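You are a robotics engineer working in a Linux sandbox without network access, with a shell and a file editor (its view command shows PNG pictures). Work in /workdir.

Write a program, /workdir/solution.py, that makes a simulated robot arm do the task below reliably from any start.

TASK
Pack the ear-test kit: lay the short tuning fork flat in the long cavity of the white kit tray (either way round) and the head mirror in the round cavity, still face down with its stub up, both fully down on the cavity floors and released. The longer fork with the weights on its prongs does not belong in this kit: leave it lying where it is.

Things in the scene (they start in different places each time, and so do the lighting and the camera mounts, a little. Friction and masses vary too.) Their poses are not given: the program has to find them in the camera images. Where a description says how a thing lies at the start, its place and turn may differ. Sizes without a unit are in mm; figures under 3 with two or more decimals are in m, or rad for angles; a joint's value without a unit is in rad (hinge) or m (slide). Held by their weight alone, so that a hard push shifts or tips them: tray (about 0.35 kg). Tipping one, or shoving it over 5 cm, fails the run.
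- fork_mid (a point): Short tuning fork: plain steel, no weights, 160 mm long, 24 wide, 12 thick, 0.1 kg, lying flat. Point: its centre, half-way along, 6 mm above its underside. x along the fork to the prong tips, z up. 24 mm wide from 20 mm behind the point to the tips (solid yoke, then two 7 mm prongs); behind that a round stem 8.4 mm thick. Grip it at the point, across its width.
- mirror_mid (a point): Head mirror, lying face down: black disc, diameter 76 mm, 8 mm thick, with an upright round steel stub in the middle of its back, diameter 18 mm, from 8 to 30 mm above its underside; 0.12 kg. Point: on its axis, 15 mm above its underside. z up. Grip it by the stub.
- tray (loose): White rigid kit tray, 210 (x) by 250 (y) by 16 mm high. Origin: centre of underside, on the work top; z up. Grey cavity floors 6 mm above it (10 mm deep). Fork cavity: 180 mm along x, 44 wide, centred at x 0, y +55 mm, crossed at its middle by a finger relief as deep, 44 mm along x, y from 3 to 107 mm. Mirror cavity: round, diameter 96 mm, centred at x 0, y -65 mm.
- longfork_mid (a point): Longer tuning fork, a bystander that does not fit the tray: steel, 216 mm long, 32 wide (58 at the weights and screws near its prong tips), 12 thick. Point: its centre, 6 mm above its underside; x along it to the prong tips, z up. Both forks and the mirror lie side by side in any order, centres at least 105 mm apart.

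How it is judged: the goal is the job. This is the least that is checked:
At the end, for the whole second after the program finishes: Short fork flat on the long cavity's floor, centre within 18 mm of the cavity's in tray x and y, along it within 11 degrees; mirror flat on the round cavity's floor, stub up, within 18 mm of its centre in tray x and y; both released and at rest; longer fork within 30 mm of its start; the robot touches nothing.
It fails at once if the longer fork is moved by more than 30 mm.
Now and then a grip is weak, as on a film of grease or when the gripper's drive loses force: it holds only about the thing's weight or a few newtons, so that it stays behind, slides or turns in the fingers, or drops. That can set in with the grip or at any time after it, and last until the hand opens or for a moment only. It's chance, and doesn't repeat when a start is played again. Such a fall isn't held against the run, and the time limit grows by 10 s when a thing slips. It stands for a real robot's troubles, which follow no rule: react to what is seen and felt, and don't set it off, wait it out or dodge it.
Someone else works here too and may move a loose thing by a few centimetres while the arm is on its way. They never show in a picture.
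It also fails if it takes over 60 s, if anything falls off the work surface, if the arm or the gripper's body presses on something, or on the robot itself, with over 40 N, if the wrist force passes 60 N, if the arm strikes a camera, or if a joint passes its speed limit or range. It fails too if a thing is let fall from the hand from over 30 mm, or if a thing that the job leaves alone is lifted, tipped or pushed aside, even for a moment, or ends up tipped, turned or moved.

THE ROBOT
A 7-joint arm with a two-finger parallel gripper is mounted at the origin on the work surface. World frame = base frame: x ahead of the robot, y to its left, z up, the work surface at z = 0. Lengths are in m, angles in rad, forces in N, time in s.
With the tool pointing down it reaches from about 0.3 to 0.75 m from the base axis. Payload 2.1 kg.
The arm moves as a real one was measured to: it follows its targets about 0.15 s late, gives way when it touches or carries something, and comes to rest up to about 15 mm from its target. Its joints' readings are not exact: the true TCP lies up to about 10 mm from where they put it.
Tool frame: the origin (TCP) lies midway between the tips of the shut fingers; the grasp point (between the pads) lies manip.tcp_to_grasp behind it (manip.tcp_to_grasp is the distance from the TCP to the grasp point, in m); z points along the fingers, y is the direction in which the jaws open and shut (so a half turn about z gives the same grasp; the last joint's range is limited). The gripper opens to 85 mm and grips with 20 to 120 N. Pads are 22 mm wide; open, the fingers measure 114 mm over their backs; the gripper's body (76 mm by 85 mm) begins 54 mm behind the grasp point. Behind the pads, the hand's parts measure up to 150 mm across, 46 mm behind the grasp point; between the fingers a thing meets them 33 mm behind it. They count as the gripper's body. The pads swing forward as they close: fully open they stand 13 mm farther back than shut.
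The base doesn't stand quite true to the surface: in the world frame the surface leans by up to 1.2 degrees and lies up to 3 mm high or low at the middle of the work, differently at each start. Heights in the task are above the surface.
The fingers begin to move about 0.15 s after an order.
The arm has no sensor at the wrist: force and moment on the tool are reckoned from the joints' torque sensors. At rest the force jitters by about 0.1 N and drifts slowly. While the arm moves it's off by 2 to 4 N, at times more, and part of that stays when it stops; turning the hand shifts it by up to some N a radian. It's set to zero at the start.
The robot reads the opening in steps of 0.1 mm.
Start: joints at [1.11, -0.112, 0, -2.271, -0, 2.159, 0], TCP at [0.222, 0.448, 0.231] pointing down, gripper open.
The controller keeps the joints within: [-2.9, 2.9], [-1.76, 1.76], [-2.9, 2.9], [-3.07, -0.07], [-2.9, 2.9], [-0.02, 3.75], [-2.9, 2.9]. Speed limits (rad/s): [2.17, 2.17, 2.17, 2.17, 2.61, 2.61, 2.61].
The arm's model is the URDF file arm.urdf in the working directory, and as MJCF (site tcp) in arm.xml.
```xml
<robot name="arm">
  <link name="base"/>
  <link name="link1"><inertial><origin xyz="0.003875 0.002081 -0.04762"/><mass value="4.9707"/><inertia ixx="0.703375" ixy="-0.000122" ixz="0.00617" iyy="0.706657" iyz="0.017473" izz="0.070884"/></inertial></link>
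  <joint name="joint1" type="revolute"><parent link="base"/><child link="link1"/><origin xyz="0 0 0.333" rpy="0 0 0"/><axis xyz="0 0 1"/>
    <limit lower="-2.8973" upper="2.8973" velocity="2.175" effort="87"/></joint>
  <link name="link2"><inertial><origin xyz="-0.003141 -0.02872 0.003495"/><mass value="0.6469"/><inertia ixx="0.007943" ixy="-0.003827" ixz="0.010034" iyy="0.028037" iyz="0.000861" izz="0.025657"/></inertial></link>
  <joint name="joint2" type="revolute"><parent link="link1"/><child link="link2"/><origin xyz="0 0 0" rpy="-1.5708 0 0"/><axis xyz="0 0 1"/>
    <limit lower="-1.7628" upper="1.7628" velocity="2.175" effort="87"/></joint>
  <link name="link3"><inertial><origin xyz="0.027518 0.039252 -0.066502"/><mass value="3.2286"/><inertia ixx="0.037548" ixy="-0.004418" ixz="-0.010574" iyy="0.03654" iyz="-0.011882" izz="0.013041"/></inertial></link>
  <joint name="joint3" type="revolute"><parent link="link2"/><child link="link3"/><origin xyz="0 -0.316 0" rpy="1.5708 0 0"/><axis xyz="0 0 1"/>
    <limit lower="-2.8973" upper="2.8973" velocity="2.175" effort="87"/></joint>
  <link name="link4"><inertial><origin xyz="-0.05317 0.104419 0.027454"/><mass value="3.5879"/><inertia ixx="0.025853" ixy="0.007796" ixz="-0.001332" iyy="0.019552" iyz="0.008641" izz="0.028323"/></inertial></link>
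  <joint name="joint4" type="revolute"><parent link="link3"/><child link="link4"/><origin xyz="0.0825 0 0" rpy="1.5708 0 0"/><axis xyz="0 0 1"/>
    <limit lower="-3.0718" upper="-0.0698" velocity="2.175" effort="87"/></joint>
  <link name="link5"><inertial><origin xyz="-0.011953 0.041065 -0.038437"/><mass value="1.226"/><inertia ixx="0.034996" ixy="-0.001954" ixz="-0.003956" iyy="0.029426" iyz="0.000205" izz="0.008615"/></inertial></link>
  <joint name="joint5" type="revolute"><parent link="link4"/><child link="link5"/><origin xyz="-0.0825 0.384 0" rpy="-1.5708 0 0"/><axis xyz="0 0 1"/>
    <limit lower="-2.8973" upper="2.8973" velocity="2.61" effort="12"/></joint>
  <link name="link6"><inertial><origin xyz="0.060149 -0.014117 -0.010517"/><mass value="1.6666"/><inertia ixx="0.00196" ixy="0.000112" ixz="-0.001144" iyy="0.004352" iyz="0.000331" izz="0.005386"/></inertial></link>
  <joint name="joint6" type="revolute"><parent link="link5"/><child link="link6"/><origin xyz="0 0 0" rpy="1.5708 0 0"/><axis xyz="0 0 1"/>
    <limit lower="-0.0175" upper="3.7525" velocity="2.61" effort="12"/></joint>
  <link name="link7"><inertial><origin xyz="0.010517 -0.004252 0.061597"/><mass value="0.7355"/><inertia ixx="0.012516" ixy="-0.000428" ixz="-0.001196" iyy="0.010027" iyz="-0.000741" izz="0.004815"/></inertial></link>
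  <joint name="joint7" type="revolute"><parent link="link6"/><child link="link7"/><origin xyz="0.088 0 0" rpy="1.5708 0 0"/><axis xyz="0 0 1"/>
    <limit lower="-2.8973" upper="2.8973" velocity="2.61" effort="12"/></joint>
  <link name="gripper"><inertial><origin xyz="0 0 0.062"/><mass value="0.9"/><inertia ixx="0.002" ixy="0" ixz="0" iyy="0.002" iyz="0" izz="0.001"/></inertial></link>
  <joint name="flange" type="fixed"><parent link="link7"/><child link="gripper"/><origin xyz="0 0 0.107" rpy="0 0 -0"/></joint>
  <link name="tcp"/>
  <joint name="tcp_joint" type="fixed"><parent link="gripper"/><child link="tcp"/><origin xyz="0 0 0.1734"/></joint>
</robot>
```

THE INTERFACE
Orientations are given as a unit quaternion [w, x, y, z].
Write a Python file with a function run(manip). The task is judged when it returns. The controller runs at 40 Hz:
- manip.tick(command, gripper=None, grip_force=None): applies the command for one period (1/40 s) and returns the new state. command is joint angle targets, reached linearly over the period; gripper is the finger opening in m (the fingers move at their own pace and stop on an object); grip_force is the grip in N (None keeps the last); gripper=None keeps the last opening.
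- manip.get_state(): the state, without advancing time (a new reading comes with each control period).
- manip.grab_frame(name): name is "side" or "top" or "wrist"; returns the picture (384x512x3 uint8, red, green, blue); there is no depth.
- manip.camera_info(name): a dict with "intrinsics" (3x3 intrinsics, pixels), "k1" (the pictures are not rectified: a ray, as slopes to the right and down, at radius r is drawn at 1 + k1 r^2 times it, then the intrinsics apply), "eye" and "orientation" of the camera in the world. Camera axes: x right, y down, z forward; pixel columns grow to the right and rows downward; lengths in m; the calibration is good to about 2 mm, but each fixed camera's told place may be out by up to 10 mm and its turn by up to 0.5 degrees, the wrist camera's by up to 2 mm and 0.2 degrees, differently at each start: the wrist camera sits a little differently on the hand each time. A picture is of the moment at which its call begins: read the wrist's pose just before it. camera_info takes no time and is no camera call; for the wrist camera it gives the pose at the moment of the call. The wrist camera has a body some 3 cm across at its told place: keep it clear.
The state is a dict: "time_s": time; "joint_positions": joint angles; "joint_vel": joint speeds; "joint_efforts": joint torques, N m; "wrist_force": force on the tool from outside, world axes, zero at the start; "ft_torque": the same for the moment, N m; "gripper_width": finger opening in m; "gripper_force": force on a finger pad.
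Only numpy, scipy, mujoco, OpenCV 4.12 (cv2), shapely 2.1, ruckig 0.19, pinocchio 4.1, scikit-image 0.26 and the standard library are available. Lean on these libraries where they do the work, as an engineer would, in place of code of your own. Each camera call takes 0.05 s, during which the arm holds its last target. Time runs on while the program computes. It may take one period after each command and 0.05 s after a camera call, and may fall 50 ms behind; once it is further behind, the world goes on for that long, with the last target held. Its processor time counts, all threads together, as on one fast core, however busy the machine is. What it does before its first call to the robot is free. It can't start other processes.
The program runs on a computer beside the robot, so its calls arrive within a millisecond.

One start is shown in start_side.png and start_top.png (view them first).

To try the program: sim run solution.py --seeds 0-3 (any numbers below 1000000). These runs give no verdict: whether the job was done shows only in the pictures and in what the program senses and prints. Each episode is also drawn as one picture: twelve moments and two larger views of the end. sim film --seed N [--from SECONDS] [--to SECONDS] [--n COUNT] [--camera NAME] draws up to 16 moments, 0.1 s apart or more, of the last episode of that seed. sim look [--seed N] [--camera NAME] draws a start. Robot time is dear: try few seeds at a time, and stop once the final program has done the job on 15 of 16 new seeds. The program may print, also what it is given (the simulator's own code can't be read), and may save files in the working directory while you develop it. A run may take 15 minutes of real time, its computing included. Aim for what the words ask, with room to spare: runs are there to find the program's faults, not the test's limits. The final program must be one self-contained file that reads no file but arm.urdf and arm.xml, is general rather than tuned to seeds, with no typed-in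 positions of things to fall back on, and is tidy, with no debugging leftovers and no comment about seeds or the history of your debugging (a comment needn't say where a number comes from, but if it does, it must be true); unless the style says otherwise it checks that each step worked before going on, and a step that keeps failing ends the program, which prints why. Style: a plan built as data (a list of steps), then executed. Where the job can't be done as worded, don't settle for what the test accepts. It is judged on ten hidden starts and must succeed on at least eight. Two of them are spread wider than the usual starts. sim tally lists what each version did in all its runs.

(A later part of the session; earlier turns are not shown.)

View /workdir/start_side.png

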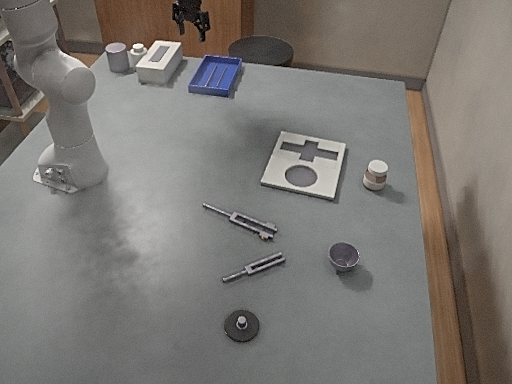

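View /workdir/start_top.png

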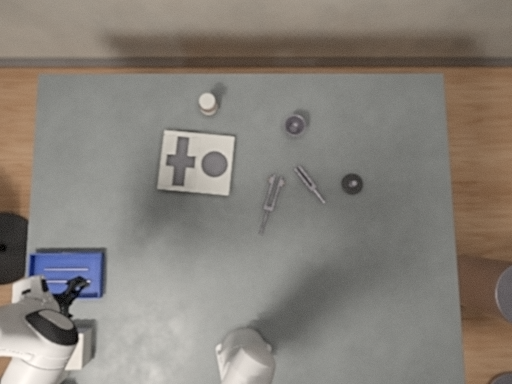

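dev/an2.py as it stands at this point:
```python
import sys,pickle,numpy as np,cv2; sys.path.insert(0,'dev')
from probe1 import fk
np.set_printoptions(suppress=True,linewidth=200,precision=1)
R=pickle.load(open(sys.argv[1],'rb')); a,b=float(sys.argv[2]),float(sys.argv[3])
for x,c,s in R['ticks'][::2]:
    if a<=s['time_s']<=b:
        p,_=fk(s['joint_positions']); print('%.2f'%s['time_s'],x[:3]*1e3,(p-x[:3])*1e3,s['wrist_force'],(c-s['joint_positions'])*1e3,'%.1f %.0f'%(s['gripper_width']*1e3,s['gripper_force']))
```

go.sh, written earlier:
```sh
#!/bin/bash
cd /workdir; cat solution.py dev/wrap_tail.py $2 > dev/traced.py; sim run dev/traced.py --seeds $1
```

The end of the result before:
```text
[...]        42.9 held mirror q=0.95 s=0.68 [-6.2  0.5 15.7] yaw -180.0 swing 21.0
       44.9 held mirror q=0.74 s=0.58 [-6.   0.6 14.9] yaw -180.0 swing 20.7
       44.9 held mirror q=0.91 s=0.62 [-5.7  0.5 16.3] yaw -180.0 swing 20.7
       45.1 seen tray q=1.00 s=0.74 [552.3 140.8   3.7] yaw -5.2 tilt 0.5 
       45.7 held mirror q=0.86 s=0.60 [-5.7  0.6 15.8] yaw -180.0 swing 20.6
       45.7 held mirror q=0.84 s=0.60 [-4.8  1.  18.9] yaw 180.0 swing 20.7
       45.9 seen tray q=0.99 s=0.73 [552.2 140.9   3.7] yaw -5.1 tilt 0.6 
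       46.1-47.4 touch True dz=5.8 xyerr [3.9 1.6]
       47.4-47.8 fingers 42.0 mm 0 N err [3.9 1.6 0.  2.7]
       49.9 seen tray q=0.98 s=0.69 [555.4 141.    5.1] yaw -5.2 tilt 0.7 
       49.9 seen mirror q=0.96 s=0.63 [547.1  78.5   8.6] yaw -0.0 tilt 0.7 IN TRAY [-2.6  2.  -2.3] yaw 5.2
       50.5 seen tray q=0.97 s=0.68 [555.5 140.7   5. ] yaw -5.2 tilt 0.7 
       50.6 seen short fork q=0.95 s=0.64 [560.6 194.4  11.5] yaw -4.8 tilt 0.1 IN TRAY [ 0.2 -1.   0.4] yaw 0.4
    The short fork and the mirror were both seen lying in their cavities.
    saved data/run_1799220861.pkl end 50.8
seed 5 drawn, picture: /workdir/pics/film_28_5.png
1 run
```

```bash
cd /workdir; python - <<'E'
import pickle,numpy as np
R=pickle.load(open('data/run_1799220861.pkl','rb'))
for x,c,s in R['ticks']:
    if np.linalg.norm(s['wrist_force'])>17: print(round(s['time_s'],2),s['wrist_force'].round(1),round(s['gripper_width']*1e3,1))
E
cat > dev/hook_decoy.py <<'E'

# ---- staged fault: the first guesses are the wrong things
def survey(self,_=None):
    Job.survey(self); self.guesses[SHORT_FORK].insert(0,self.guesses[SHORT_FORK][-2])
    v=[self.arm.view('top'),self.arm.view('side')]
    cups=[p for s,p in search(v,MIRROR_AFAR,WORK_AREA,.003,slack=.027)[1:] if p[0,3]>.7][:1]
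    for p in cups: p[:2,3]*=min(1,.765/np.hypot(*p[:2,3])); print('decoy',p[:3,3])
    self.guesses[HEAD_MIRROR][:0]=cups
PLAN[0]=Step(survey,None,survey)
E
dev/go.sh 10 dev/hook_decoy.py | grep -v -e held -e tray; dev/go.sh 14-15 | grep -v -e 'seen tray'
```

```bash
cd /workdir; cat solution.py; awk 'length>100{print FILENAME": "FNR}' solution.py
```

```text
11.6 [-28.8  -3.5  97. ] 22.3
17.45 [-3.9 -2.  17.7] 42.0
31.24 [-8.2  0.5 35.9] 42.0
seed 10: ran (43.18 s, 3.11 s of it while the program computed)
  peaks (forces smoothed over 0.04 s; joint_speed as a share of its limit): {'wrist_N': 10.22, 'joint_speed': 0.64}
  printed:
    decoy [ 0.76341286 -0.04925244  0.        ]
       3.0 seen short fork q=0.78 s=0.50 [ 505.9 -109.2   22.8] yaw 22.5 tilt 0.3 
       4.6 seen short fork q=0.93 s=0.62 [ 469.5 -273.6    1.8] yaw -126.3 tilt 0.4 
       6.0 seen short fork q=0.97 s=0.63 [ 471.1 -271.4    0.7] yaw -126.2 tilt 0.4 
       6.3-7.6 touch True dz=2.3 xyerr [-1.8  1. ]
       7.8-8.2 fingers 22.3 mm 51 N err [ 1.4 -0.8 -0.9  1.3]
       14.0-15.4 touch True dz=-1.1 xyerr [-0.5  0.5]
       15.4-15.8 fingers 42.0 mm 0 N err [-0.5  0.5  0.   0.3]
       18.2 seen short fork q=0.86 s=0.60 [534.2 200.4  10.3] yaw 170.3 tilt 0.5 IN TRAY [ 0.9  0.3 -0.9] yaw -0.8
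       20.2 seen mirror q=0.62 s=0.32 [780.7 -71.5  24.1] yaw 0.0 tilt 0.7 
       20.3 seen mirror q=0.65 s=0.31 [779.7 -70.7  27.1] yaw -0.4 tilt 9.5 
       21.4 seen mirror q=0.70 s=0.37 [776.5 -68.6  30.1] yaw 0.0 tilt 1.7 
       21.4 seen mirror q=0.73 s=0.37 [776.3 -68.4  28.5] yaw 0.0 tilt 9.4 
       21.8-23.2 touch True dz=-5.1 xyerr [-0.4 -1.3]
       24.0-24.5 fingers 0.0 mm 2 N err [ 1.5 -0.1  1.5  0.8]
    24.5 s: grasp failed: poor grip on the mirror: 0.0 mm, 2 N
       26.2 seen mirror q=0.71 s=0.38 [788.  -49.1  23.2] yaw 0.0 tilt 0.6 
       26.3 seen mirror q=0.61 s=0.36 [788.6 -49.6  25.6] yaw -0.4 tilt 9.6 
       27.4 seen mirror q=0.65 s=0.34 [785.5 -48.2  28.7] yaw -0.0 tilt 0.8 
       27.5 seen mirror q=0.74 s=0.35 [787.1 -48.7  25.9] yaw -0.0 tilt 9.4 
       27.8-29.8 touch False dz=-11.8 xyerr [0.7 0.3]
    29.8 s: grasp failed: the fingers did not get down beside the mirror
       31.3 seen mirror q=0.72 s=0.36 [793.2 -54.7  24.6] yaw -0.0 tilt 0.8 
       31.4 seen mirror q=0.55 s=0.33 [794.2 -55.4  25.7] yaw -0.4 tilt 9.6 
       32.5 seen mirror q=0.74 s=0.38 [791.2 -52.8  29.9] yaw 0.0 tilt 2.1 
       32.5 seen mirror q=0.68 s=0.38 [789.7 -53.2  31.8] yaw -0.4 tilt 10.0 
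       32.8-34.2 touch True dz=-4.4 xyerr [-0.4 -1.3]
       35.0-35.6 fingers 0.0 mm 2 N err [1.8 0.4 1.  0.7]
    35.6 s: grasp failed: poor grip on the mirror: 0.0 mm, 2 N
       37.2 seen mirror q=0.75 s=0.39 [803.4 -34.8  22.8] yaw 0.0 tilt 0.2 
       37.2 seen mirror q=0.67 s=0.36 [803.8 -35.1  25.9] yaw -0.4 tilt 9.6 
       38.6 seen mirror q=0.66 s=0.35 [802.6 -34.4  26.3] yaw 0.0 tilt 1.6 
       38.6 seen mirror q=0.69 s=0.35 [802.9 -34.9  21.5] yaw 0.0 tilt 9.7 
       38.9-40.6 touch True dz=-9.6 xyerr [0.7 1. ]
       41.3-41.8 fingers 0.0 mm 0 N err [2.1 0.4 0.4 0.5]
    41.8 s: grasp failed: poor grip on the mirror: 0.0 mm, 0 N
    Giving up: grasp has failed 4 times.
    saved data/run_1799220908.pkl end 41.9
seed 10 drawn, picture: /workdir/pics/film_29_10.png
1 run
seed 14: ran (31.19 s, 2.89 s of it while the program computed)
  peaks (forces smoothed over 0.04 s; joint_speed as a share of its limit): {'wrist_N': 12.37, 'joint_speed': 0.47}
  printed:
       3.1 seen short fork q=0.80 s=0.59 [ 638.4 -136.5    3.5] yaw -170.2 tilt 0.2 
       4.4 seen short fork q=0.93 s=0.57 [ 637.4 -135.8    3.7] yaw -170.6 tilt 1.7 
       4.8-6.1 touch True dz=2.3 xyerr [-1.3  0.1]
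       6.3-6.7 fingers 22.3 mm 52 N err [ 0.9 -0.3 -1.1 -0.3]
       7.5 held short fork q=0.98 s=0.54 [-2.7  0.3  4.7] yaw -178.9 swing 1.8
       7.5 held short fork q=0.94 s=0.53 [-1.6  0.5  5.7] yaw -179.6 swing -3.8
       9.9 held short fork q=0.93 s=0.53 [-2.9  0.2  5.1] yaw -178.8 swing 1.8
       9.9 held short fork q=0.96 s=0.54 [-1.8  0.2  6.8] yaw -179.7 swing -4.1
       11.3 held short fork q=0.93 s=0.51 [-2.6  0.4  5.2] yaw -178.7 swing 2.0
       11.3 held short fork q=0.95 s=0.53 [-1.5  0.4  6.5] yaw 179.8 swing -8.1
       11.8-13.2 touch True dz=0.9 xyerr [-1.4 -0.5]
       13.2-13.6 fingers 42.0 mm 0 N err [-1.4 -0.5  0.   0.3]
       15.9 seen short fork q=0.81 s=0.60 [623.7 155.7   5.7] yaw -167.5 tilt 1.5 IN TRAY [-1.4 -0.9 -3.5] yaw 1.3
       17.5 seen mirror q=0.93 s=0.56 [ 621.5 -223.4    2.1] yaw 0.0 tilt 0.6 
       18.7 seen mirror q=0.93 s=0.57 [ 620.3 -222.3    3.2] yaw 0.0 tilt 0.6 
       18.9-20.0 touch True dz=3.2 xyerr [-3.   1.3]
       20.6-21.0 fingers 15.8 mm 49 N err [ 1.5 -0.3  1.4  1.7]
       21.7 held mirror q=0.93 s=0.61 [ 0.2  0.3 14.4] yaw 0.0 swing -0.3
       21.7 held mirror q=0.97 s=0.65 [ 0.5  0.6 16.1] yaw -0.0 swing -0.4
       23.7 held mirror q=0.92 s=0.64 [ 0.2  0.5 14.8] yaw -0.0 swing -0.2
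       23.7 held mirror q=0.95 s=0.64 [ 0.3  0.7 16. ] yaw -0.0 swing -0.4
       24.6 held mirror q=0.97 s=0.59 [ 0.4  0.5 14.9] yaw -0.0 swing -0.1
       24.6 held mirror q=0.93 s=0.58 [ 0.5  0.6 15.7] yaw -0.0 swing -0.0
       25.0-26.4 touch True dz=-2.5 xyerr [-0.2  0. ]
       26.4-26.9 fingers 42.0 mm 0 N err [-0.2  0.   0.  -0.8]
       29.0 seen mirror q=0.85 s=0.56 [649.4  37.    7.5] yaw 11.3 tilt 1.6 IN TRAY [ 1.1 -2.8 -5.6] yaw 0.0
       29.7 seen short fork q=0.80 s=0.59 [623.7 155.5   4.8] yaw -167.5 tilt 0.8 IN TRAY [-1.1 -1.  -4.4] yaw 1.3
    The short fork and the mirror were both seen lying in their cavities.
    saved data/run_1799220935.pkl end 29.9
seed 15: ran (38.98 s, 3.92 s of it while the program computed)
  peaks (forces smoothed over 0.04 s; joint_speed as a share of its limit): {'wrist_N': 12.51, 'joint_speed': 0.56}
  printed:
       3.0 seen short fork q=0.86 s=0.64 [ 477.5 -159.1   -4.1] yaw -155.9 tilt 1.3 
       4.4 seen short fork q=0.89 s=0.59 [ 476.5 -158.4   -3.3] yaw -155.8 tilt 1.8 
       4.7-6.0 touch True dz=1.1 xyerr [-1.9  0.7]
       6.7-7.1 fingers 22.4 mm 51 N err [ 1.5 -0.5  1.  -0.2]
       8.0 held short fork q=0.80 s=0.40 [-0.7  0.9  3.3] yaw -179.1 swing 1.7
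       8.0 held short fork q=0.82 s=0.47 [-2.9  1.5  1.1] yaw -179.2 swing 7.8
       10.5 held short fork q=0.95 s=0.56 [-0.8  2.1  3.3] yaw -179.8 swing 1.8
       10.5 held short fork q=0.76 s=0.43 [-5.6  0.9 -3. ] yaw -179.4 swing 7.8
       11.9 held short fork q=0.86 s=0.52 [-0.8  2.1  3.5] yaw 179.7 swing 1.8
       11.9 held short fork q=0.84 s=0.50 [-3.2  1.1 -1.7] yaw -179.3 swing 7.7
       12.3-13.8 touch True dz=-1.4 xyerr [-1.7  0.2]
       13.8-14.2 fingers 42.0 mm 0 N err [-1.7  0.2  0.   1. ]
       16.6 seen short fork q=0.84 s=0.63 [537.3 149.2   7.2] yaw 167.9 tilt 1.0 IN TRAY [ 0.  -0.8 -3.9] yaw -0.1
       18.2 seen mirror q=0.82 s=0.55 [ 648.9 -192.   -12.1] yaw -0.0 tilt 1.9 
       18.3 seen mirror q=0.50 s=0.37 [ 641.4 -183.4    0.7] yaw 0.1 tilt 9.5 
       19.5 seen mirror q=0.93 s=0.50 [ 645.6 -189.8   -8.5] yaw -0.0 tilt 2.4 
       19.7-20.7 touch True dz=7.7 xyerr [-2.   0.6]
       21.3-21.7 fingers 15.9 mm 49 N err [ 1.4 -0.3  1.1  1.4]
       22.4 held mirror q=0.90 s=0.64 [-2.3  2.3 13.4] yaw 0.0 swing -1.9
       22.4 held mirror q=0.87 s=0.58 [-2.9  2.4 15. ] yaw -0.0 swing -1.9
       24.5 held mirror q=0.95 s=0.67 [-2.3  2.6 13.9] yaw -0.0 swing -1.8
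       24.5 held mirror q=0.98 s=0.68 [-2.   2.7 15.1] yaw -0.0 swing -1.6
       26.0 held mirror q=0.95 s=0.65 [-2.2  2.6 14.3] yaw -0.0 swing -1.7
       26.0 held mirror q=0.93 s=0.61 [-2.5  2.2 12.4] yaw 0.0 swing -1.9
       26.4-27.7 touch True dz=-3.2 xyerr [-0.6 -0.9]
       27.7-28.2 fingers 42.0 mm 0 N err [-0.6 -0.9  0.  -1.4]
       30.3 seen mirror q=0.77 s=0.56 [517.3  20.3  -8.7] yaw 0.0 tilt 1.6 IN TRAY [  7.7 -10.6 -19.3] yaw 12.1
       30.4 seen mirror q=0.64 s=0.47 [519.8  19.6  -6.8] yaw 0.3 tilt 9.4 IN TRAY [ 10.3 -10.7 -17.4] yaw 12.4
    30.1 s: inspect failed: the mirror is not well inside its cavity
       31.4 seen mirror q=0.91 s=0.54 [512.8  30.1  -1.5] yaw -0.0 tilt 2.0 IN TRAY [  1.4  -1.9 -12. ] yaw 12.0
       32.7 seen mirror q=0.77 s=0.57 [517.3  20.4  -8.9] yaw 0.0 tilt 1.4 IN TRAY [  7.6 -10.6 -19.3] yaw 12.0
       32.8 seen mirror q=0.62 s=0.46 [520.5  18.9  -8.9] yaw 0.3 tilt 9.3 IN TRAY [ 11.  -11.4 -19.4] yaw 12.3
    32.5 s: inspect failed: the mirror is not well inside its cavity
       33.8 seen mirror q=0.94 s=0.56 [512.9  30.   -1.9] yaw -0.0 tilt 2.0 IN TRAY [  1.4  -2.1 -12.3] yaw 12.0
       35.1 seen mirror q=0.77 s=0.56 [517.1  20.5  -8.6] yaw 0.0 tilt 1.2 IN TRAY [  7.3 -10.5 -19. ] yaw 12.0
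       35.2 seen mirror q=0.69 s=0.47 [519.8  19.9  -6.4] yaw 0.3 tilt 9.5 IN TRAY [ 10.1 -10.5 -16.9] yaw 12.3
    34.9 s: inspect failed: the mirror is not well inside its cavity
       36.2 seen mirror q=0.94 s=0.56 [512.9  30.1  -1.7] yaw -0.0 tilt 2.0 IN TRAY [  1.4  -2.  -12. ] yaw 12.0
       37.5 seen mirror q=0.77 s=0.56 [516.6  21.6  -6.9] yaw -12.0 tilt 1.4 IN TRAY [  6.7  -9.6 -17.4] yaw -0.0
       37.6 seen mirror q=0.68 s=0.47 [519.7  20.   -6.1] yaw 0.3 tilt 9.6 IN TRAY [ 10.1 -10.4 -16.6] yaw 12.3
    37.3 s: inspect failed: the mirror is not well inside its cavity
    Giving up: inspect has failed 4 times.
    saved data/run_1799220947.pkl end 37.6
seed 14 drawn, picture: /workdir/pics/film_31_14.png
seed 15 drawn, picture: /workdir/pics/film_31_15.png
2 run
```

```text
"""Pack the ear-test kit: the short tuning fork and the head mirror go into their tray cavities.

The fixed cameras tell roughly where things lie. The wrist camera measures them from close by, by
fitting their known outlines to the picture's edges: on the table, in the hand and in the tray.
The last millimetres down are felt. The job itself is the list PLAN at the end of this file.
"""
from collections import Counter
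from dataclasses import dataclass, replace
from itertools import product
from typing import Callable, NamedTuple

import cv2
import mujoco
import numpy as np
import ruckig
import shapely
from scipy import fft
from scipy.spatial.transform import Rotation

cv2.setNumThreads(1)

MM = 1e-3
DEG = np.pi / 180


class StepFailed(Exception):
    """A step did not do what it should have; the message says why."""


class GripFailed(StepFailed):
    """The thing has left the fingers or shifted too far in them: it must be picked up anew."""


# ---------------------------------------------------------------------------------------------
# Poses (4x4 matrices)
# ---------------------------------------------------------------------------------------------

def make_pose(position, rotvec=(0, 0, 0)):
    pose = np.eye(4)
    pose[:3, :3] = Rotation.from_rotvec(rotvec).as_matrix()
    pose[:3, 3] = position
    return pose


def flat_pose(x, y, z, yaw=0.0):
    return make_pose((x, y, z), (0, 0, yaw))


def transform(pose, points):
    return np.asarray(points) @ pose[:3, :3].T + pose[:3, 3]


def yaw_of(pose):
    return np.arctan2(pose[1, 0], pose[0, 0])


def tilt_of(pose):
    return np.arccos(np.clip(pose[2, 2], -1, 1))


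def wrap(angle, period=2 * np.pi):
    return (angle + period / 2) % period - period / 2


# ---------------------------------------------------------------------------------------------
# The things' shapes. Origin: centre of the underside; z up.
# ---------------------------------------------------------------------------------------------

@dataclass(eq=False)
class Shape:
    """An outline to look for, as rows of point (x, y, z), outward normal (x, y) and wall height.

    contrast is +1 for a thing brighter than its surroundings, -1 for a darker one, 0 for either.
    Where a wall height is given and that wall faces the camera, the edge is sought at its foot.
    """
    name: str
    edges: np.ndarray
    contrast: int
    face_z: float
    yaws: np.ndarray

    @property
    def points(self):
        return self.edges[:, :3]

    @property
    def normals(self):
        return np.c_[self.edges[:, 3:5], np.zeros(len(self.edges))]

    def hull(self, pose):
        """World points whose convex hull holds the thing."""
        return transform(pose, np.vstack([self.points, self.points * [1, 1, 0]]))


def outline(polygon, z, spacing, wall=0.0):
    """Edge rows along a polygon given in mm. Short sides get extra points, so that they count."""
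    rows = []
    polygon = shapely.orient_polygons(polygon.simplify(0.01))
    for ring in (polygon.exterior, *polygon.interiors):
        corners = np.array(ring.coords)
        for start, end in zip(corners, corners[1:]):
            side = end - start
            length = np.hypot(*side)
            count = int(np.ceil(max(length / spacing, min(length / 1.7, 5) * (length > 6))))
            for share in (np.arange(count) + 1) / (count + 1):
                rows.append([*(start + share * side) * MM, z * MM,
                             side[1] / length, -side[0] / length, wall * MM])
    return np.array(rows)


def disc(radius, x=0.0, y=0.0):
    return shapely.Point(x, y).buffer(radius, quad_segs=16)


def fork_shape(name, length, width, weights=None):
    end, half, prong, yoke = length / 2, width / 2, 7, -20
    body = shapely.box(yoke, -half, end, half)
    if weights:
        body |= weights
    body -= shapely.box(yoke + 12, prong - half, end, half - prong)
    body = body.buffer(-BEVEL, join_style="mitre")
    stem = shapely.box(BEVEL - end, -4.2, yoke, 4.2)
    stem_sides, stem_end = outline(stem, 6, 4), outline(stem, 10, 4)
    edges = np.vstack([outline(body, 12, 4), stem_sides[np.abs(stem_sides[:, 3]) < 0.5],
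                       stem_end[stem_end[:, 3] < -0.5]])
    return Shape(name, edges, 0, 12 * MM, np.arange(0, 360, 4) * DEG)


BEVEL = 0.4   # mm: rounded edges make a face look this much smaller
FORK_CAVITY = shapely.box(-90, 33, 90, 77)
FINGER_RELIEF = shapely.box(-22, 3, 22, 107)
MIRROR_CAVITY = disc(48, y=-65)
TRAY_RIM = shapely.box(-105, -125, 105, 125)
FLOOR_Z = 6 * MM

FORK = fork_shape("short fork", 160, 24)
LONG_FORK = fork_shape("long fork", 216, 32, weights=shapely.box(75, -25, 99, 25))
MIRROR_AFAR = Shape("mirror", outline(disc(38 - BEVEL), 8, 4, wall=8), -1, 8 * MM, np.zeros(1))
# From close by the stub shows as well, and glare can make the disc brighter than the table.
MIRROR = replace(MIRROR_AFAR, contrast=0,
                 edges=np.vstack([MIRROR_AFAR.edges, outline(disc(9 - BEVEL).simplify(0.1), 30, 4)]))
TRAY = Shape("tray", outline(TRAY_RIM - FORK_CAVITY - FINGER_RELIEF - MIRROR_CAVITY, 16, 8), +1,
             16 * MM, np.arange(0, 360, 4) * DEG)


# ---------------------------------------------------------------------------------------------
# Vision
# ---------------------------------------------------------------------------------------------

SURE = 0.6   # share of an outline that must lie on edges for a fit to be believed
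# How far a fit may stray from its start, along and about the shape's axes.
LYING = (10 * MM, 10 * MM, 10 * MM, 1.5 * DEG, 1.5 * DEG, 6 * DEG)
HELD = (3 * MM, 1.5 * MM, 1.5 * MM, 1 * DEG, 1 * DEG, 1 * DEG)
SIDESTEPS = np.array([(0, 0, 0), (4, 0, 0), (-4, 0, 0), (0, 6, 0), (0, -6, 0)]) * MM


def gradient(image):
    """The image's slope per pixel as a complex number: along columns + i * along rows."""
    return (cv2.Sobel(image, cv2.CV_32F, 1, 0) + 1j * cv2.Sobel(image, cv2.CV_32F, 0, 1)) / 8


def edge_field(slope, contrast, knee):
    """Edge directions, their strength saturating above knee, with the angle doubled if the sign
    of the contrast is unknown."""
    unit = slope / np.sqrt(np.abs(slope) ** 2 + knee ** 2)
    return unit * unit if contrast == 0 else unit


class View:
    """One picture with its camera's calibration."""

    def __init__(self, info, picture):
        self.intrinsics, self.k1 = np.asarray(info["intrinsics"]), info["k1"]
        self.eye = np.asarray(info["eye"])
        self.axes = Rotation.from_quat(info["orientation"], scalar_first=True).as_matrix()
        grey = cv2.cvtColor(picture, cv2.COLOR_RGB2GRAY).astype(np.float32)
        self.brightness = np.log(grey + 20)
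        self.smooth = self.blurred(0.8)
        self.clear = np.zeros(grey.shape, np.uint8)
        self.clear[3:-3, 3:-3] = 1
        # Nothing that is looked for has a strong colour.
        coloured = (np.ptp(cv2.blur(picture, (5, 5)), axis=2) > 25 + 0.25 * grey).astype(np.uint8)
        self.clear[cv2.dilate(coloured, None, iterations=3) > 0] = 0

    def project(self, points):
        rays = (points - self.eye) @ self.axes
        slopes = np.clip(rays[..., :2] / np.maximum(rays[..., 2:], 0.01), -1.2, 1.2)
        slopes = slopes * (1 + self.k1 * (slopes ** 2).sum(-1, keepdims=True))
        return slopes * np.diag(self.intrinsics)[:2] + self.intrinsics[:2, 2]

    def hide(self, points, margin=4):
        """Ignore the part of the picture covered by the convex hull of these world points."""
        hull = cv2.convexHull(self.project(points).round().astype(np.int32))
        cv2.fillConvexPoly(self.clear, hull, 0)
        cv2.polylines(self.clear, [hull], True, 0, 2 * margin)

    @staticmethod
    def sample(image, pixels):
        return cv2.remap(image, pixels.astype(np.float32), None, cv2.INTER_LINEAR)

    def blurred(self, sigma):
        return cv2.GaussianBlur(self.brightness, (0, 0), sigma)

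    def plan_slope(self, xs, ys, z):
        """The brightness slope on a horizontal grid (rows: ys, columns: xs) at height z."""
        grid = np.stack([*np.meshgrid(xs, ys), np.full((len(ys), len(xs)), z)], -1)
        pixels = self.project(grid)
        cell = (xs[1] - xs[0]) * self.intrinsics[0, 0] / (self.eye[2] - z)
        plan = self.sample(self.blurred(max(0.4, 0.6 * cell)), pixels)
        return gradient(plan) * cv2.erode(self.sample(self.clear, pixels), None)

    def outline_pixels(self, shape, pose):
        """Where the outline of shape at pose shows, and its unit outward normals there."""
        points, normals = transform(pose, shape.points), shape.normals @ pose[:3, :3].T
        facing = ((self.eye - points) * normals).sum(-1) > 0
        points = points - np.outer(facing * shape.edges[:, 5], pose[:3, 2])
        pixels = self.project(points)
        along = self.project(points + MM * np.cross(pose[:3, 2], normals)) - pixels
        across = np.c_[-along[:, 1], along[:, 0]]
        return pixels, across / (np.linalg.norm(across, axis=1, keepdims=True) + 1e-9)


def search(views, shape, box, cell, z=0.0, apart=0.05, slack=0.0):
    """Correlate shape, lying flat at height z, with the views over box (x0, y0, x1, y1).

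    The views may disagree by slack. Returns the best few (score, pose), at least apart from one
    another, best first.
    """
    xs, ys = (low + cell * np.arange(fft.next_fast_len(int((high - low) / cell)))
              for low, high in (box[0::2], box[1::2]))
    spectra = [fft.fft2(edge_field(view.plan_slope(xs, ys, z + shape.face_z), shape.contrast, 0.03)
                        .astype(np.complex64)) for view in views]
    x, y, _, out_x, out_y, _ = shape.edges[shape.points[:, 2] <= shape.face_z].T
    spots, uphill = (x + 1j * y) / cell, -(out_x + 1j * out_y) * (shape.contrast or 1)
    spread = np.ones((2 * round(slack / cell) + 1,) * 2, np.uint8)
    best, best_yaw = np.full((2, len(ys), len(xs)), -1, np.float32)
    for yaw in shape.yaws:
        turn = np.exp(1j * yaw)
        template = np.zeros(best.shape, np.complex64)
        cells = np.round(spots * turn)
        np.add.at(template, (cells.imag.astype(int), cells.real.astype(int)),
                  edge_field(uphill * turn, shape.contrast, 0) / len(spots) / len(views))
        template = fft.fft2(template).conj()
        scores = [fft.ifft2(spectrum * template).real for spectrum in spectra]
        score = scores[0] + sum(cv2.dilate(other, spread) for other in scores[1:])
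        best_yaw[score > best] = yaw
        best = np.maximum(best, score)
    found = []
    for _ in range(6):
        row, column = np.unravel_index(best.argmax(), best.shape)
        found.append((float(best[row, column]),
                      flat_pose(xs[column], ys[row], z, best_yaw[row, column])))
        cv2.circle(best, (int(column), int(row)), round(apart / cell), -1, -1)
    return found


def rank(view, shape, poses):
    """Sort poses of shape by how well its outline then matches the edges in view, best first."""
    edges = edge_field(gradient(view.blurred(1.8)), 0, 0.02) * view.clear
    edges = np.dstack([edges.real, edges.imag]).astype(np.float32)
    turns = poses[:, :3, :3].transpose(0, 2, 1)
    points = shape.points @ turns + poses[:, None, :3, 3]
    pixels = view.project(points)
    along = view.project(points + MM * np.cross([0, 0, 1], shape.normals) @ turns) - pixels
    wanted = edge_field(1j * along[..., 0] - along[..., 1], 0, 1e-6)
    seen = view.sample(edges, pixels)
    return poses[np.argsort(-(seen[..., 0] * wanted.real + seen[..., 1] * wanted.imag).sum(1))]


class Fit(NamedTuple):
    pose: np.ndarray
    share: float       # of the visible outline that lies on an edge
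    strength: float    # of those edges, for choosing between rival fits


def fit(view, shape, start, spread, least_visible):
    """Pull the outline of shape from pose start onto the nearest edges in view.

    spread is how far the pose may be from start, as standard deviations along and about the
    shape's own axes. A fit of which less than the share least_visible shows is marked down.
    """
    spread = np.asarray(spread)
    change = np.zeros(6)

    def posed(offset):
        return start @ make_pose(offset[:3], offset[3:])

    for radius in (7, 5, 4, 3):
        pixels, normals = view.outline_pixels(shape, posed(change))
        steps = np.arange(-radius - 1, radius + 1.1, 0.5)
        probes = pixels[:, None] + steps[:, None] * normals[:, None]
        profile = view.sample(view.smooth, probes)
        fall = profile[:, :-2] - profile[:, 2:]
        fall = fall * shape.contrast if shape.contrast else np.abs(fall)
        before, here, after = fall[:, :-2], fall[:, 1:-1], fall[:, 2:]
        strength = np.where((here >= before) & (here > after) & (here > 0.015),
                            here / (np.abs(here) + 0.1), 0)
        places = steps[2:-2] + 0.25 * (after - before) / np.maximum(2 * here - before - after, 1e-6)
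        nearness = np.exp(-0.5 * (steps[2:-2] / (0.7 * radius)) ** 2)
        pick = np.arange(len(pixels)), (strength * nearness).argmax(1)
        visible = view.sample(view.clear, probes).all(1)
        weight = strength[pick] * visible
        miss = np.where(weight > 0, places[pick], 0)
        jacobian = np.stack(
            [((view.outline_pixels(shape, posed(change + nudge))[0] - pixels) * normals).sum(1)
             for nudge in 1e-5 * np.eye(6)], 1).clip(-0.1, 0.1) / 1e-5
        step = np.zeros(6)
        for scale in (radius, radius / 2, radius / 3):
            robust = weight / (1 + ((miss - jacobian @ step) / scale) ** 2) ** 2
            weighted = jacobian.T * robust / 2 ** 2
            step = np.linalg.solve(weighted @ jacobian + np.diag(spread ** -2.0),
                                   weighted @ miss - change / spread ** 2)
        change += step
    tolerance = 0.85 * MM * view.intrinsics[0, 0] / np.linalg.norm(view.eye - start[:3, 3])
    miss = (miss - jacobian @ step) / tolerance
    count = max(visible.sum(), least_visible * len(pixels))
    return Fit(posed(change), np.sum((weight > 0.17) & (np.abs(miss) < 1)) / count,
               np.sum(weight * np.exp(-0.5 * miss ** 2)) / count)


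def best_fit(view, shape, starts, spread, least_visible=0.27):
    return max((fit(view, shape, start, spread, least_visible) for start in starts),
               key=lambda result: result.strength)


def locate(view, shape, guess, heights, radius):
    """The best fit of shape lying at any turn within radius of guess, and about one of these
    heights (in mm) above it."""
    cell, least_visible = (3 * MM, 0.27) if shape is TRAY else (1.5 * MM, 0.7)
    half = np.abs(shape.points[:, :2]).max() + radius
    box = (*guess[:2, 3] - half, *guess[:2, 3] + half)
    hits = [hit for height in heights
            for hit in search([view], shape, box, cell, guess[2, 3] + height * MM, 4 * cell)]
    starts = [pose for _, pose in sorted(hits, key=lambda hit: -hit[0])[:6]]
    best = best_fit(view, shape, [guess, *starts], LYING, least_visible)
    # Shadows and side walls run parallel to the true edges: try once more to each side.
< truncated lines 337-685 >
...at pose. A round thing is gripped so that it needs no
        turning on its way or, if it leans, roughly so that it can swing level between the pads."""
        yaw = yaw_of(self.tray if item.is_round else pose)
        if item.is_round and tilt_of(pose) > 6 * DEG:
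            yaw = np.arctan2(pose[1, 2], pose[0, 2])
            if abs(wrap(yaw - self.arm.place[3], np.pi)) < 20 * DEG:
                return self.arm.place[3]
        return self.arm.handy_yaw(pose[:3, 3], yaw)

    def grip_place(self, item, height):
        """The tool's place for gripping item, but height above it."""
        pose = self.lying[item]
        point = transform(pose, (0, 0, item.grip_z + PAD_CONTACT))
        x, y, _ = transform(np.linalg.inv(self.tray), point)
        if not item.is_round and FINGER_RELIEF.contains(shapely.Point(x / MM, y / MM)):
            # Lying in the tray already: keep the fingers clear of the finger relief's walls.
            along = pose[:3, 0] * (pose[:3, 0] @ self.tray[:3, 0])
            point -= along * np.clip(x, -7 * MM, 7 * MM)
        return np.r_[point[:2], pose[2, 3] + height, self.tool_yaw(item, pose)]

    def hover(self, pose, yaw, height=HOVER_Z):
        """Go where the wrist camera has pose in the middle of its view."""
        x, y = transform(flat_pose(*pose[:3, 3], yaw), (-20 * MM, 0, 0))[:2]
        self.arm.rise_to(pose[2, 3] + 0.6 * height)
        self.arm.opening = FULLY_OPEN
        self.arm.move([x, y, pose[2, 3] + height, yaw])
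        self.arm.settle(10 * MM)

    def hand_empty(self, item):
        if self.arm.width > item.grip_width - 4 * MM:
            self.trail.append(self.arm.tool)
        return self.arm.width < EMPTY_WIDTH

    def check_holding(self, item):
        """If the fingers have lost item, note where it should have landed."""
        if self.hand_empty(item):
            before, last = self.trail[-2:]
            x, y = last[:2, 3] + (last - before)[:2, 3] / PERIOD * FALL_TIME
            self.guesses[item] = [flat_pose(x, y, self.tray[2, 3], yaw_of(last))]
            self.in_hand = None
            raise GripFailed(f"the {item.name} slipped out of the fingers")

    def carry_to(self, item, place, speed=0.3, tolerance=4 * MM):
        self.arm.move(place, speed, abort=lambda: self.hand_empty(item))
        self.arm.settle(tolerance)
        self.check_holding(item)

    def carry_over(self, item, pose):
        """Take item up to its carrying height and then above pose."""
        arm, z = self.arm, self.tray[2, 3] + item.carry_z + item.grip_z
        if arm.place[2] < z - 5 * MM:
            arm.move([*arm.place[:2], z, arm.place[3]], abort=lambda: self.hand_empty(item))
            self.check_holding(item)
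        self.carry_to(item, [*pose[:2, 3], z, self.tool_yaw(item, pose)], tolerance=10 * MM)

    def landing(self, item):
        """The tool's place when the gripped item lies flat at the goal."""
        held = levelled(self.in_hand)
        yaw = self.tool_yaw(item, self.goal)
        if not item.is_round:
            yaw += wrap(yaw_of(held), np.pi)
        x, y, z = self.goal[:3, 3] - transform(tool_pose((0, 0, 0, yaw)), held[:3, 3])
        return np.array([x, y, max(z, self.goal[2, 3]), yaw])

    def way_down(self, item):
        """The last part of the tool's way down, as rows (x, y, z) from the landing place up.

        A swung item's low end comes down where it belongs, and the tool then follows an arc about
        that end, which turns the item level. For a level item the arc shrinks to a point."""
        place, swing = self.landing(item), swing_of(self.in_hand)
        end = levelled(self.in_hand)[:3, 3] + [np.sign(swing) * item.half_length, 0, 0]
        ends = np.array([transform(swung(angle), end) for angle in np.linspace(0, swing, 9)])
        return transform(tool_pose(place), end - ends)

    def approach(self, item, clearance):
        self.carry_to(item, [*self.way_down(item)[-1] + [0, 0, clearance], self.landing(item)[3]])

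    def set_down(self, item):
        """Lower the gripped item until it rests. Returns how far above the goal that was."""
        arm, press, (xs, ys, zs) = self.arm, TOUCH_FORCE, self.way_down(item).T
        if abs(swing_of(self.in_hand)) > 8 * DEG:
            arm.grip_force, press = LEVELLING_GRIP, LEVELLING_PRESS
        touched = arm.touch_down(zs[0], press, lambda z: (np.interp(z, zs, xs), np.interp(z, zs, ys)),
                                 abort=lambda: self.hand_empty(item))
        self.check_holding(item)
        if not touched:
            raise StepFailed(f"felt nothing under the {item.name}")
        return arm.place[2] - zs[0]

    def let_go(self, item):
        self.arm.set_fingers(item.opening)
        self.in_hand = None
        self.arm.rise_to(self.arm.place[2] + 16 * MM, speed=0.05)

    def put_back(self, item):
        """Return a badly gripped item to where it was picked up."""
        self.goal = self.lying[item]
        if distance(self.arm.tool, self.goal) > 30 * MM:
            self.carry_over(item, self.goal)
            self.spot_in_hand(item, *self.arm.wrist_view())
        room = self.arm.place[2] - self.way_down(item)[-1, 2]
        self.approach(item, min(room, CLEARANCE))
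        self.set_down(item)
        self.let_go(item)

    def aim(self, item):
        """Measure the item in the hand and the tray in one picture, and set the goal from them."""
        view, tool = self.arm.wrist_view()
        self.spot_in_hand(item, view, tool)
        view.hide(item.shape.hull(tool @ self.in_hand))
        self.spot_tray(view)
        self.goal = item.seat(self.tray)
        if not item.is_round:
            off_centre = levelled(self.in_hand)[0, 3]
            if abs(off_centre) > 12 * MM or self.arm.width < item.grip_width - 6 * MM:
                raise GripFailed(f"the {item.name} has slid too far in the fingers")
            # An off-centre grip shares out the room at the fork's ends and beside the fingers.
            along = np.sign(np.cos(self.tool_yaw(item, self.goal) - yaw_of(self.goal)))
            self.goal = self.goal @ flat_pose(along * off_centre / 2, 0, 0)

    # The plan's actions. Each checks its own outcome and raises StepFailed if that is wrong.

    def survey(self, _=None):
        """Find everything roughly with the fixed cameras, the arm being out of their way."""
        if self.tray is not None:
            self.arm.rise_to(HOVER_Z)
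            self.arm.move(self.home)
        views = [self.arm.view("top"), self.arm.view("side")]
        seen = {}
        for shape in (TRAY, MIRROR_AFAR, LONG_FORK, FORK):
            hits = search(views, shape, WORK_AREA, (5 if shape is TRAY else 3) * MM, slack=27 * MM)
            seen[shape] = [pose for score, pose in hits
                           if score > 0.25 and REACH[0] < np.hypot(*pose[:2, 3]) < REACH[1]][:3]
            if seen[shape]:
                for view in views:
                    view.hide(shape.hull(seen[shape][0]))
        if not seen[TRAY]:
            raise StepFailed("the fixed cameras don't show the tray within reach")
        self.tray = seen[TRAY][0]
        # The short fork may also have been taken for the long one, or have fallen on the tray.
        self.guesses = {SHORT_FORK: seen[FORK] + seen[LONG_FORK][:1] + [self.tray],
                        HEAD_MIRROR: seen[MIRROR_AFAR] + [self.tray]}

    def find(self, item):
        """With an empty hand, go over item and measure where it lies."""
        if self.in_hand is not None:
            self.put_back(item)
        if not self.guesses[item]:
            self.survey()
        while self.guesses[item]:
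            guess = self.guesses[item].pop(0)
            self.hover(guess, self.tool_yaw(item, guess))
            view, _ = self.arm.wrist_view()
            pose = spot(view, item.shape, guess, heights=(0, -8, 8, 16))
            if pose is not None:
                self.lying[item], self.guesses[item] = pose, [pose]
                if distance(pose, item.seat(self.tray)) < 30 * MM:
                    self.spot_tray(view)
                    if not self.misfit(item, pose):
                        self.packed.add(item)
                return
        raise StepFailed(f"the {item.name} is not where it was expected")

    def grasp(self, item):
        """Line up just above item, feel for the surface beside it and close the fingers."""
        arm = self.arm
        arm.opening = item.opening - 7 * MM * (self.obstructed[item] % 2)
        for _ in range(4):
            place = self.grip_place(item, 45 * MM)
            arm.move(place)
            arm.settle(4 * MM)
            pose = spot(arm.wrist_view()[0], item.shape, self.lying[item], radius=0.05)
            if pose is None:
                raise StepFailed(f"the {item.name} is no longer under the hand")
            self.lying[item], self.guesses[item] = pose, [pose]
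            if same_place(self.grip_place(item, 45 * MM), place):
                break
        else:
            raise StepFailed(f"the {item.name} does not keep still")

        place = self.grip_place(item, 0)
        arm.move([*place[:2], arm.place[2] - 3 * MM, place[3]])
        reach = item.touch_z - pad_setback(arm.opening)
        touched = arm.touch_down(pose[2, 3] + reach)
        underside = arm.place[2] - reach
        if not touched or underside > pose[2, 3] + 10 * MM:
            self.obstructed[item] += 1
            raise StepFailed(f"the fingers did not get down beside the {item.name}")
        arm.move([*arm.place[:2], underside + item.grip_z, arm.place[3]])
        arm.settle(1.5 * MM, patience=0.5)

        arm.set_fingers(0, GRIP_FORCE)
        width, force = arm.width, arm.state["gripper_force"]
        if abs(width - item.grip_width) > 5 * MM or force < 0.4 * GRIP_FORCE:
            self.obstructed[item] += width < EMPTY_WIDTH
            if width > EMPTY_WIDTH:
                self.let_go(item)
            raise GripFailed(f"poor grip on the {item.name}: {width / MM:.1f} mm, {force:.0f} N")
        # Closing has centred the item between the pads and squared it to them.
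        seen = np.linalg.inv(arm.tool) @ pose
        self.in_hand = make_pose((seen[0, 3], 0, arm.tool[2, 3] - underside),
                                 (0, -swing_of(seen), 0)) @ squared(seen)
        self.lying[item] = flat_pose(*pose[:2, 3], underside, yaw_of(pose))
        self.trail = [arm.tool] * 2

    def lift(self, item):
        """Lift item a little and see that it has come along unchanged."""
        gripped = self.in_hand
        self.carry_to(item, self.arm.place + [0, 0, 30 * MM, 0], speed=0.08, tolerance=8 * MM)
        self.spot_in_hand(item, *self.arm.wrist_view())
        slid_along, _, slid_down = self.in_hand[:3, 3] - gripped[:3, 3]
        turned = swing_of(self.in_hand) - swing_of(gripped)
        if abs(slid_along) > 8 * MM or slid_down > 7 * MM or abs(turned) > 14 * DEG:
            raise GripFailed(f"the {item.name} slid or turned in the fingers")

    def carry(self, item):
        """Take item over its cavity."""
        self.carry_over(item, item.seat(self.tray))

    def line_up(self, item):
        """Bring item just above its cavity, looking again until nothing has moved."""
        self.aim(item)
        for _ in range(4):
            before = self.landing(item)
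            self.approach(item, CLEARANCE)
            self.aim(item)
            if same_place(self.landing(item), before):
                return
        raise StepFailed("the tray or the grip does not keep still")

    def lower(self, item):
        """Lower item onto its cavity's floor."""
        self.approach(item, CLEARANCE - 3 * MM)
        aimed_at = self.landing(item)
        above = self.set_down(item)
        if above > 6.5 * MM:
            # It stands on the rim, or else askew inside the cavity, where it will settle.
            self.aim(item)
            if above > 18 * MM or not same_place(self.landing(item), aimed_at):
                raise StepFailed(f"the {item.name} stopped {above / MM:.0f} mm above the floor")

    def release(self, item):
        self.let_go(item)
        if self.arm.width < item.opening - 5 * MM:
            raise StepFailed("the fingers did not open")

    def inspect(self, item):
        """Look at the tray from above: item must lie in its cavity."""
        self.packed.discard(item)
        yaw = self.arm.handy_yaw(self.tray[:3, 3], yaw_of(self.tray))
        self.hover(self.tray @ flat_pose(0, 25 * MM, 0), yaw, HOVER_Z + 25 * MM)
        view, _ = self.arm.wrist_view()
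        self.guesses[item] = [item.seat(self.tray)]
        self.spot_tray(view)
        pose = spot(view, item.shape, item.seat(self.tray), (0, 8), radius=0.05)
        if pose is None:
            raise StepFailed(f"the {item.name} is not to be seen in the tray")
        self.guesses[item] = [pose]
        if fault := self.misfit(item, pose):
            raise StepFailed(f"the {item.name} {fault}")
        self.packed.add(item)


# ---------------------------------------------------------------------------------------------
# The plan
# ---------------------------------------------------------------------------------------------

@dataclass(frozen=True)
class Step:
    """An action on an item. If it fails, the plan goes back to the fallback action for that item,
    or to finding the item if the grip was at fault."""
    action: Callable
    item: Item | None
    fallback: Callable


def packing(item):
    return [
        Step(Job.find, item, fallback=Job.find),
        Step(Job.grasp, item, fallback=Job.find),
        Step(Job.lift, item, fallback=Job.find),
        Step(Job.carry, item, fallback=Job.find),
        Step(Job.line_up, item, fallback=Job.carry),
        Step(Job.lower, item, fallback=Job.carry),
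        Step(Job.release, item, fallback=Job.release),
        Step(Job.inspect, item, fallback=Job.find),
    ]


PLAN = [
    Step(Job.survey, None, fallback=Job.survey),
    *packing(SHORT_FORK),
    *packing(HEAD_MIRROR),
    Step(Job.inspect, SHORT_FORK, fallback=Job.find),
]
MAX_FAILURES = 4


def run(manip):
    job, failures, index = Job(manip), Counter(), 0
    while index < len(PLAN):
        step = PLAN[index]
        try:
            if step.item not in job.packed or step.action is Job.inspect:
                step.action(job, step.item)
            index += 1
        except StepFailed as reason:
            failures[step] += 1
            print(f"{job.arm.state['time_s']:.1f} s: {step.action.__name__} failed: {reason}")
            if failures[step] == MAX_FAILURES:
                print(f"Giving up: {step.action.__name__} has failed {MAX_FAILURES} times.")
                return
            resume = Job.find if isinstance(reason, GripFailed) else step.fallback
            index = [(s.action, s.item) for s in PLAN].index((resume, step.item))
    print("The short fork and the mirror were both seen lying in their cavities.")
solution.py: 141
solution.py: 767
```

```bash
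cd /workdir; python dev/an2.py data/run_1799220861.pkl 10.8 12 | cut -c1-72; python - <<'E'
import pickle,cv2,numpy as np
ims=[]
for fn,ts in (('data/run_1799220908.pkl',(20.1,21.3,26.1)),('data/run_1799220947.pkl',(18.1,19.4,30.1,31.3)),('data/run_1799220935.pkl',(28.9,))):
    R=pickle.load(open(fn,'rb'))
    for t in ts:
        k=int(np.argmin([abs(f[2]['time_s']-t) for f in R['frames']])); im=R['frames'][k][3][...,::-1]
        f=[f for f in R['fits'] if f[0]==k and f[1]=='mirror'][0]; c=f[4].mean(0).astype(int); c=np.clip(c,110,[402,274])
        im=cv2.resize(im[c[1]-110:c[1]+110,c[0]-110:c[0]+110],None,fx=2.3,fy=2.3,interpolation=cv2.INTER_CUBIC)
        for x in f[4]: cv2.circle(im,tuple(np.round((x-c+110.5)*2.3-.5).astype(int)),1,(0,255,0),-1)
        ims.append(im)
cv2.imwrite('/tmp/z.png',np.vstack([np.hstack(ims[:4]),np.hstack(ims[4:])]))
E
```

View /tmp/z.png

```text
10.82 [547.2 125.2 116.5] [ 1.3 -1.4 -2.2] [1.8 1.4 1. ] [ 10.6   4.6 -1
10.88 [547.2 125.2 116.5] [ 1.9 -4.7 -2.2] [ 2.  -1.3  0. ] [ 11.6   3.3
10.93 [547.2 125.2 116.5] [ 2.3 -6.9 -2.1] [ 1.3 -1.5 -0.2] [ 12.2   2.8
10.97 [547.2 125.2 116.3] [ 2.4 -7.3 -1.8] [ 2.  -0.4 -0.4] [12.7 -0.2 -
11.03 [547.2 125.2 114.8] [ 2.3 -6.5 -0.2] [ 2.  -1.2 -0.3] [ 11.3  -4.8
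11.07 [547.2 125.2 110.7] [ 1.9 -4.9  3.8] [ 3.5 -1.1 -0.3] [  8.3   2.5
11.12 [547.2 125.2 103.4] [ 0.7 -3.4 10.4] [ 3.  -0.9 -1.6] [  4.7  16.7
11.18 [547.2 125.2  93. ] [-1.3 -2.4 19.2] [ 2.8 -0.5 -0.1] [  1.7  38.7
11.22 [547.2 125.2  80.6] [-3.3 -2.1 28.5] [ 3.6 -0.6  1.4] [  0.   64.8
11.28 [547.2 125.2  67.4] [-4.9 -2.4 35.9] [ 2.3 -0.6  2.3] [ -0.3  89.3
11.32 [547.2 125.2  54.8] [-6.1 -2.7 39.4] [ 3.  -1.   1.5] [ -0.5 105.7
11.38 [547.2 125.2  44. ] [-7.1 -3.  37.8] [ 1.  -0.2  1.9] [ -0.7 111.1
11.43 [547.2 125.2  36.2] [-7.8 -3.2 30.9] [ 1.3 -0.1  1.2] [ -0.9 104.2
11.47 [547.2 125.2  31.7] [-8.  -3.3 20.1] [ 0.6 -0.4 -0.3] [-1.1 78.1  
11.53 [547.2 125.2  29.8] [-7.3 -3.2  7.9] [ 0.9  0.2 -3.4] [-1.4 44.   
11.57 [547.2 125.2  29.5] [-5.8 -2.9 -2.6] [ 0.6  0.1 -3.1] [-1.9  9.9  
11.62 [547.2 125.2  29.5] [-2.4 -2.2 -5.2] [1.8 0.2 1.8] [-2.4 -9.2  2.8
11.68 [547.2 125.2  29.5] [ 2.7 -1.  -1.9] [ 2.4 -1.2 -0.5] [-3.  -8.5  
11.72 [547.2 125.2  29.5] [ 6.2 -0.2  0.5] [ 1.1 -0.5  0.3] [ -3.7  -8.1
11.78 [547.2 125.2  29.5] [7.3 0.  1.3] [-0.2 -1.2 -0.5] [ -4.4  -8.2   
11.82 [547.2 125.2  29.5] [ 6.6 -0.1  0.8] [-0.9 -1.4 -0.6] [ -5.1  -8.6
11.88 [547.2 125.2  29.5] [ 5.1 -0.5 -0.2] [ 0.6 -1.6 -0.3] [ -5.8  -9.1
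11.93 [547.2 125.2  29.5] [ 3.3 -0.9 -1.4] [ 2.  -0.5 -1.5] [ -6.6  -9.8
11.97 [547.2 125.2  29.5] [ 2.  -1.2 -2.3] [1.8 0.  0.4] [-6.6 -9.7  8.
```

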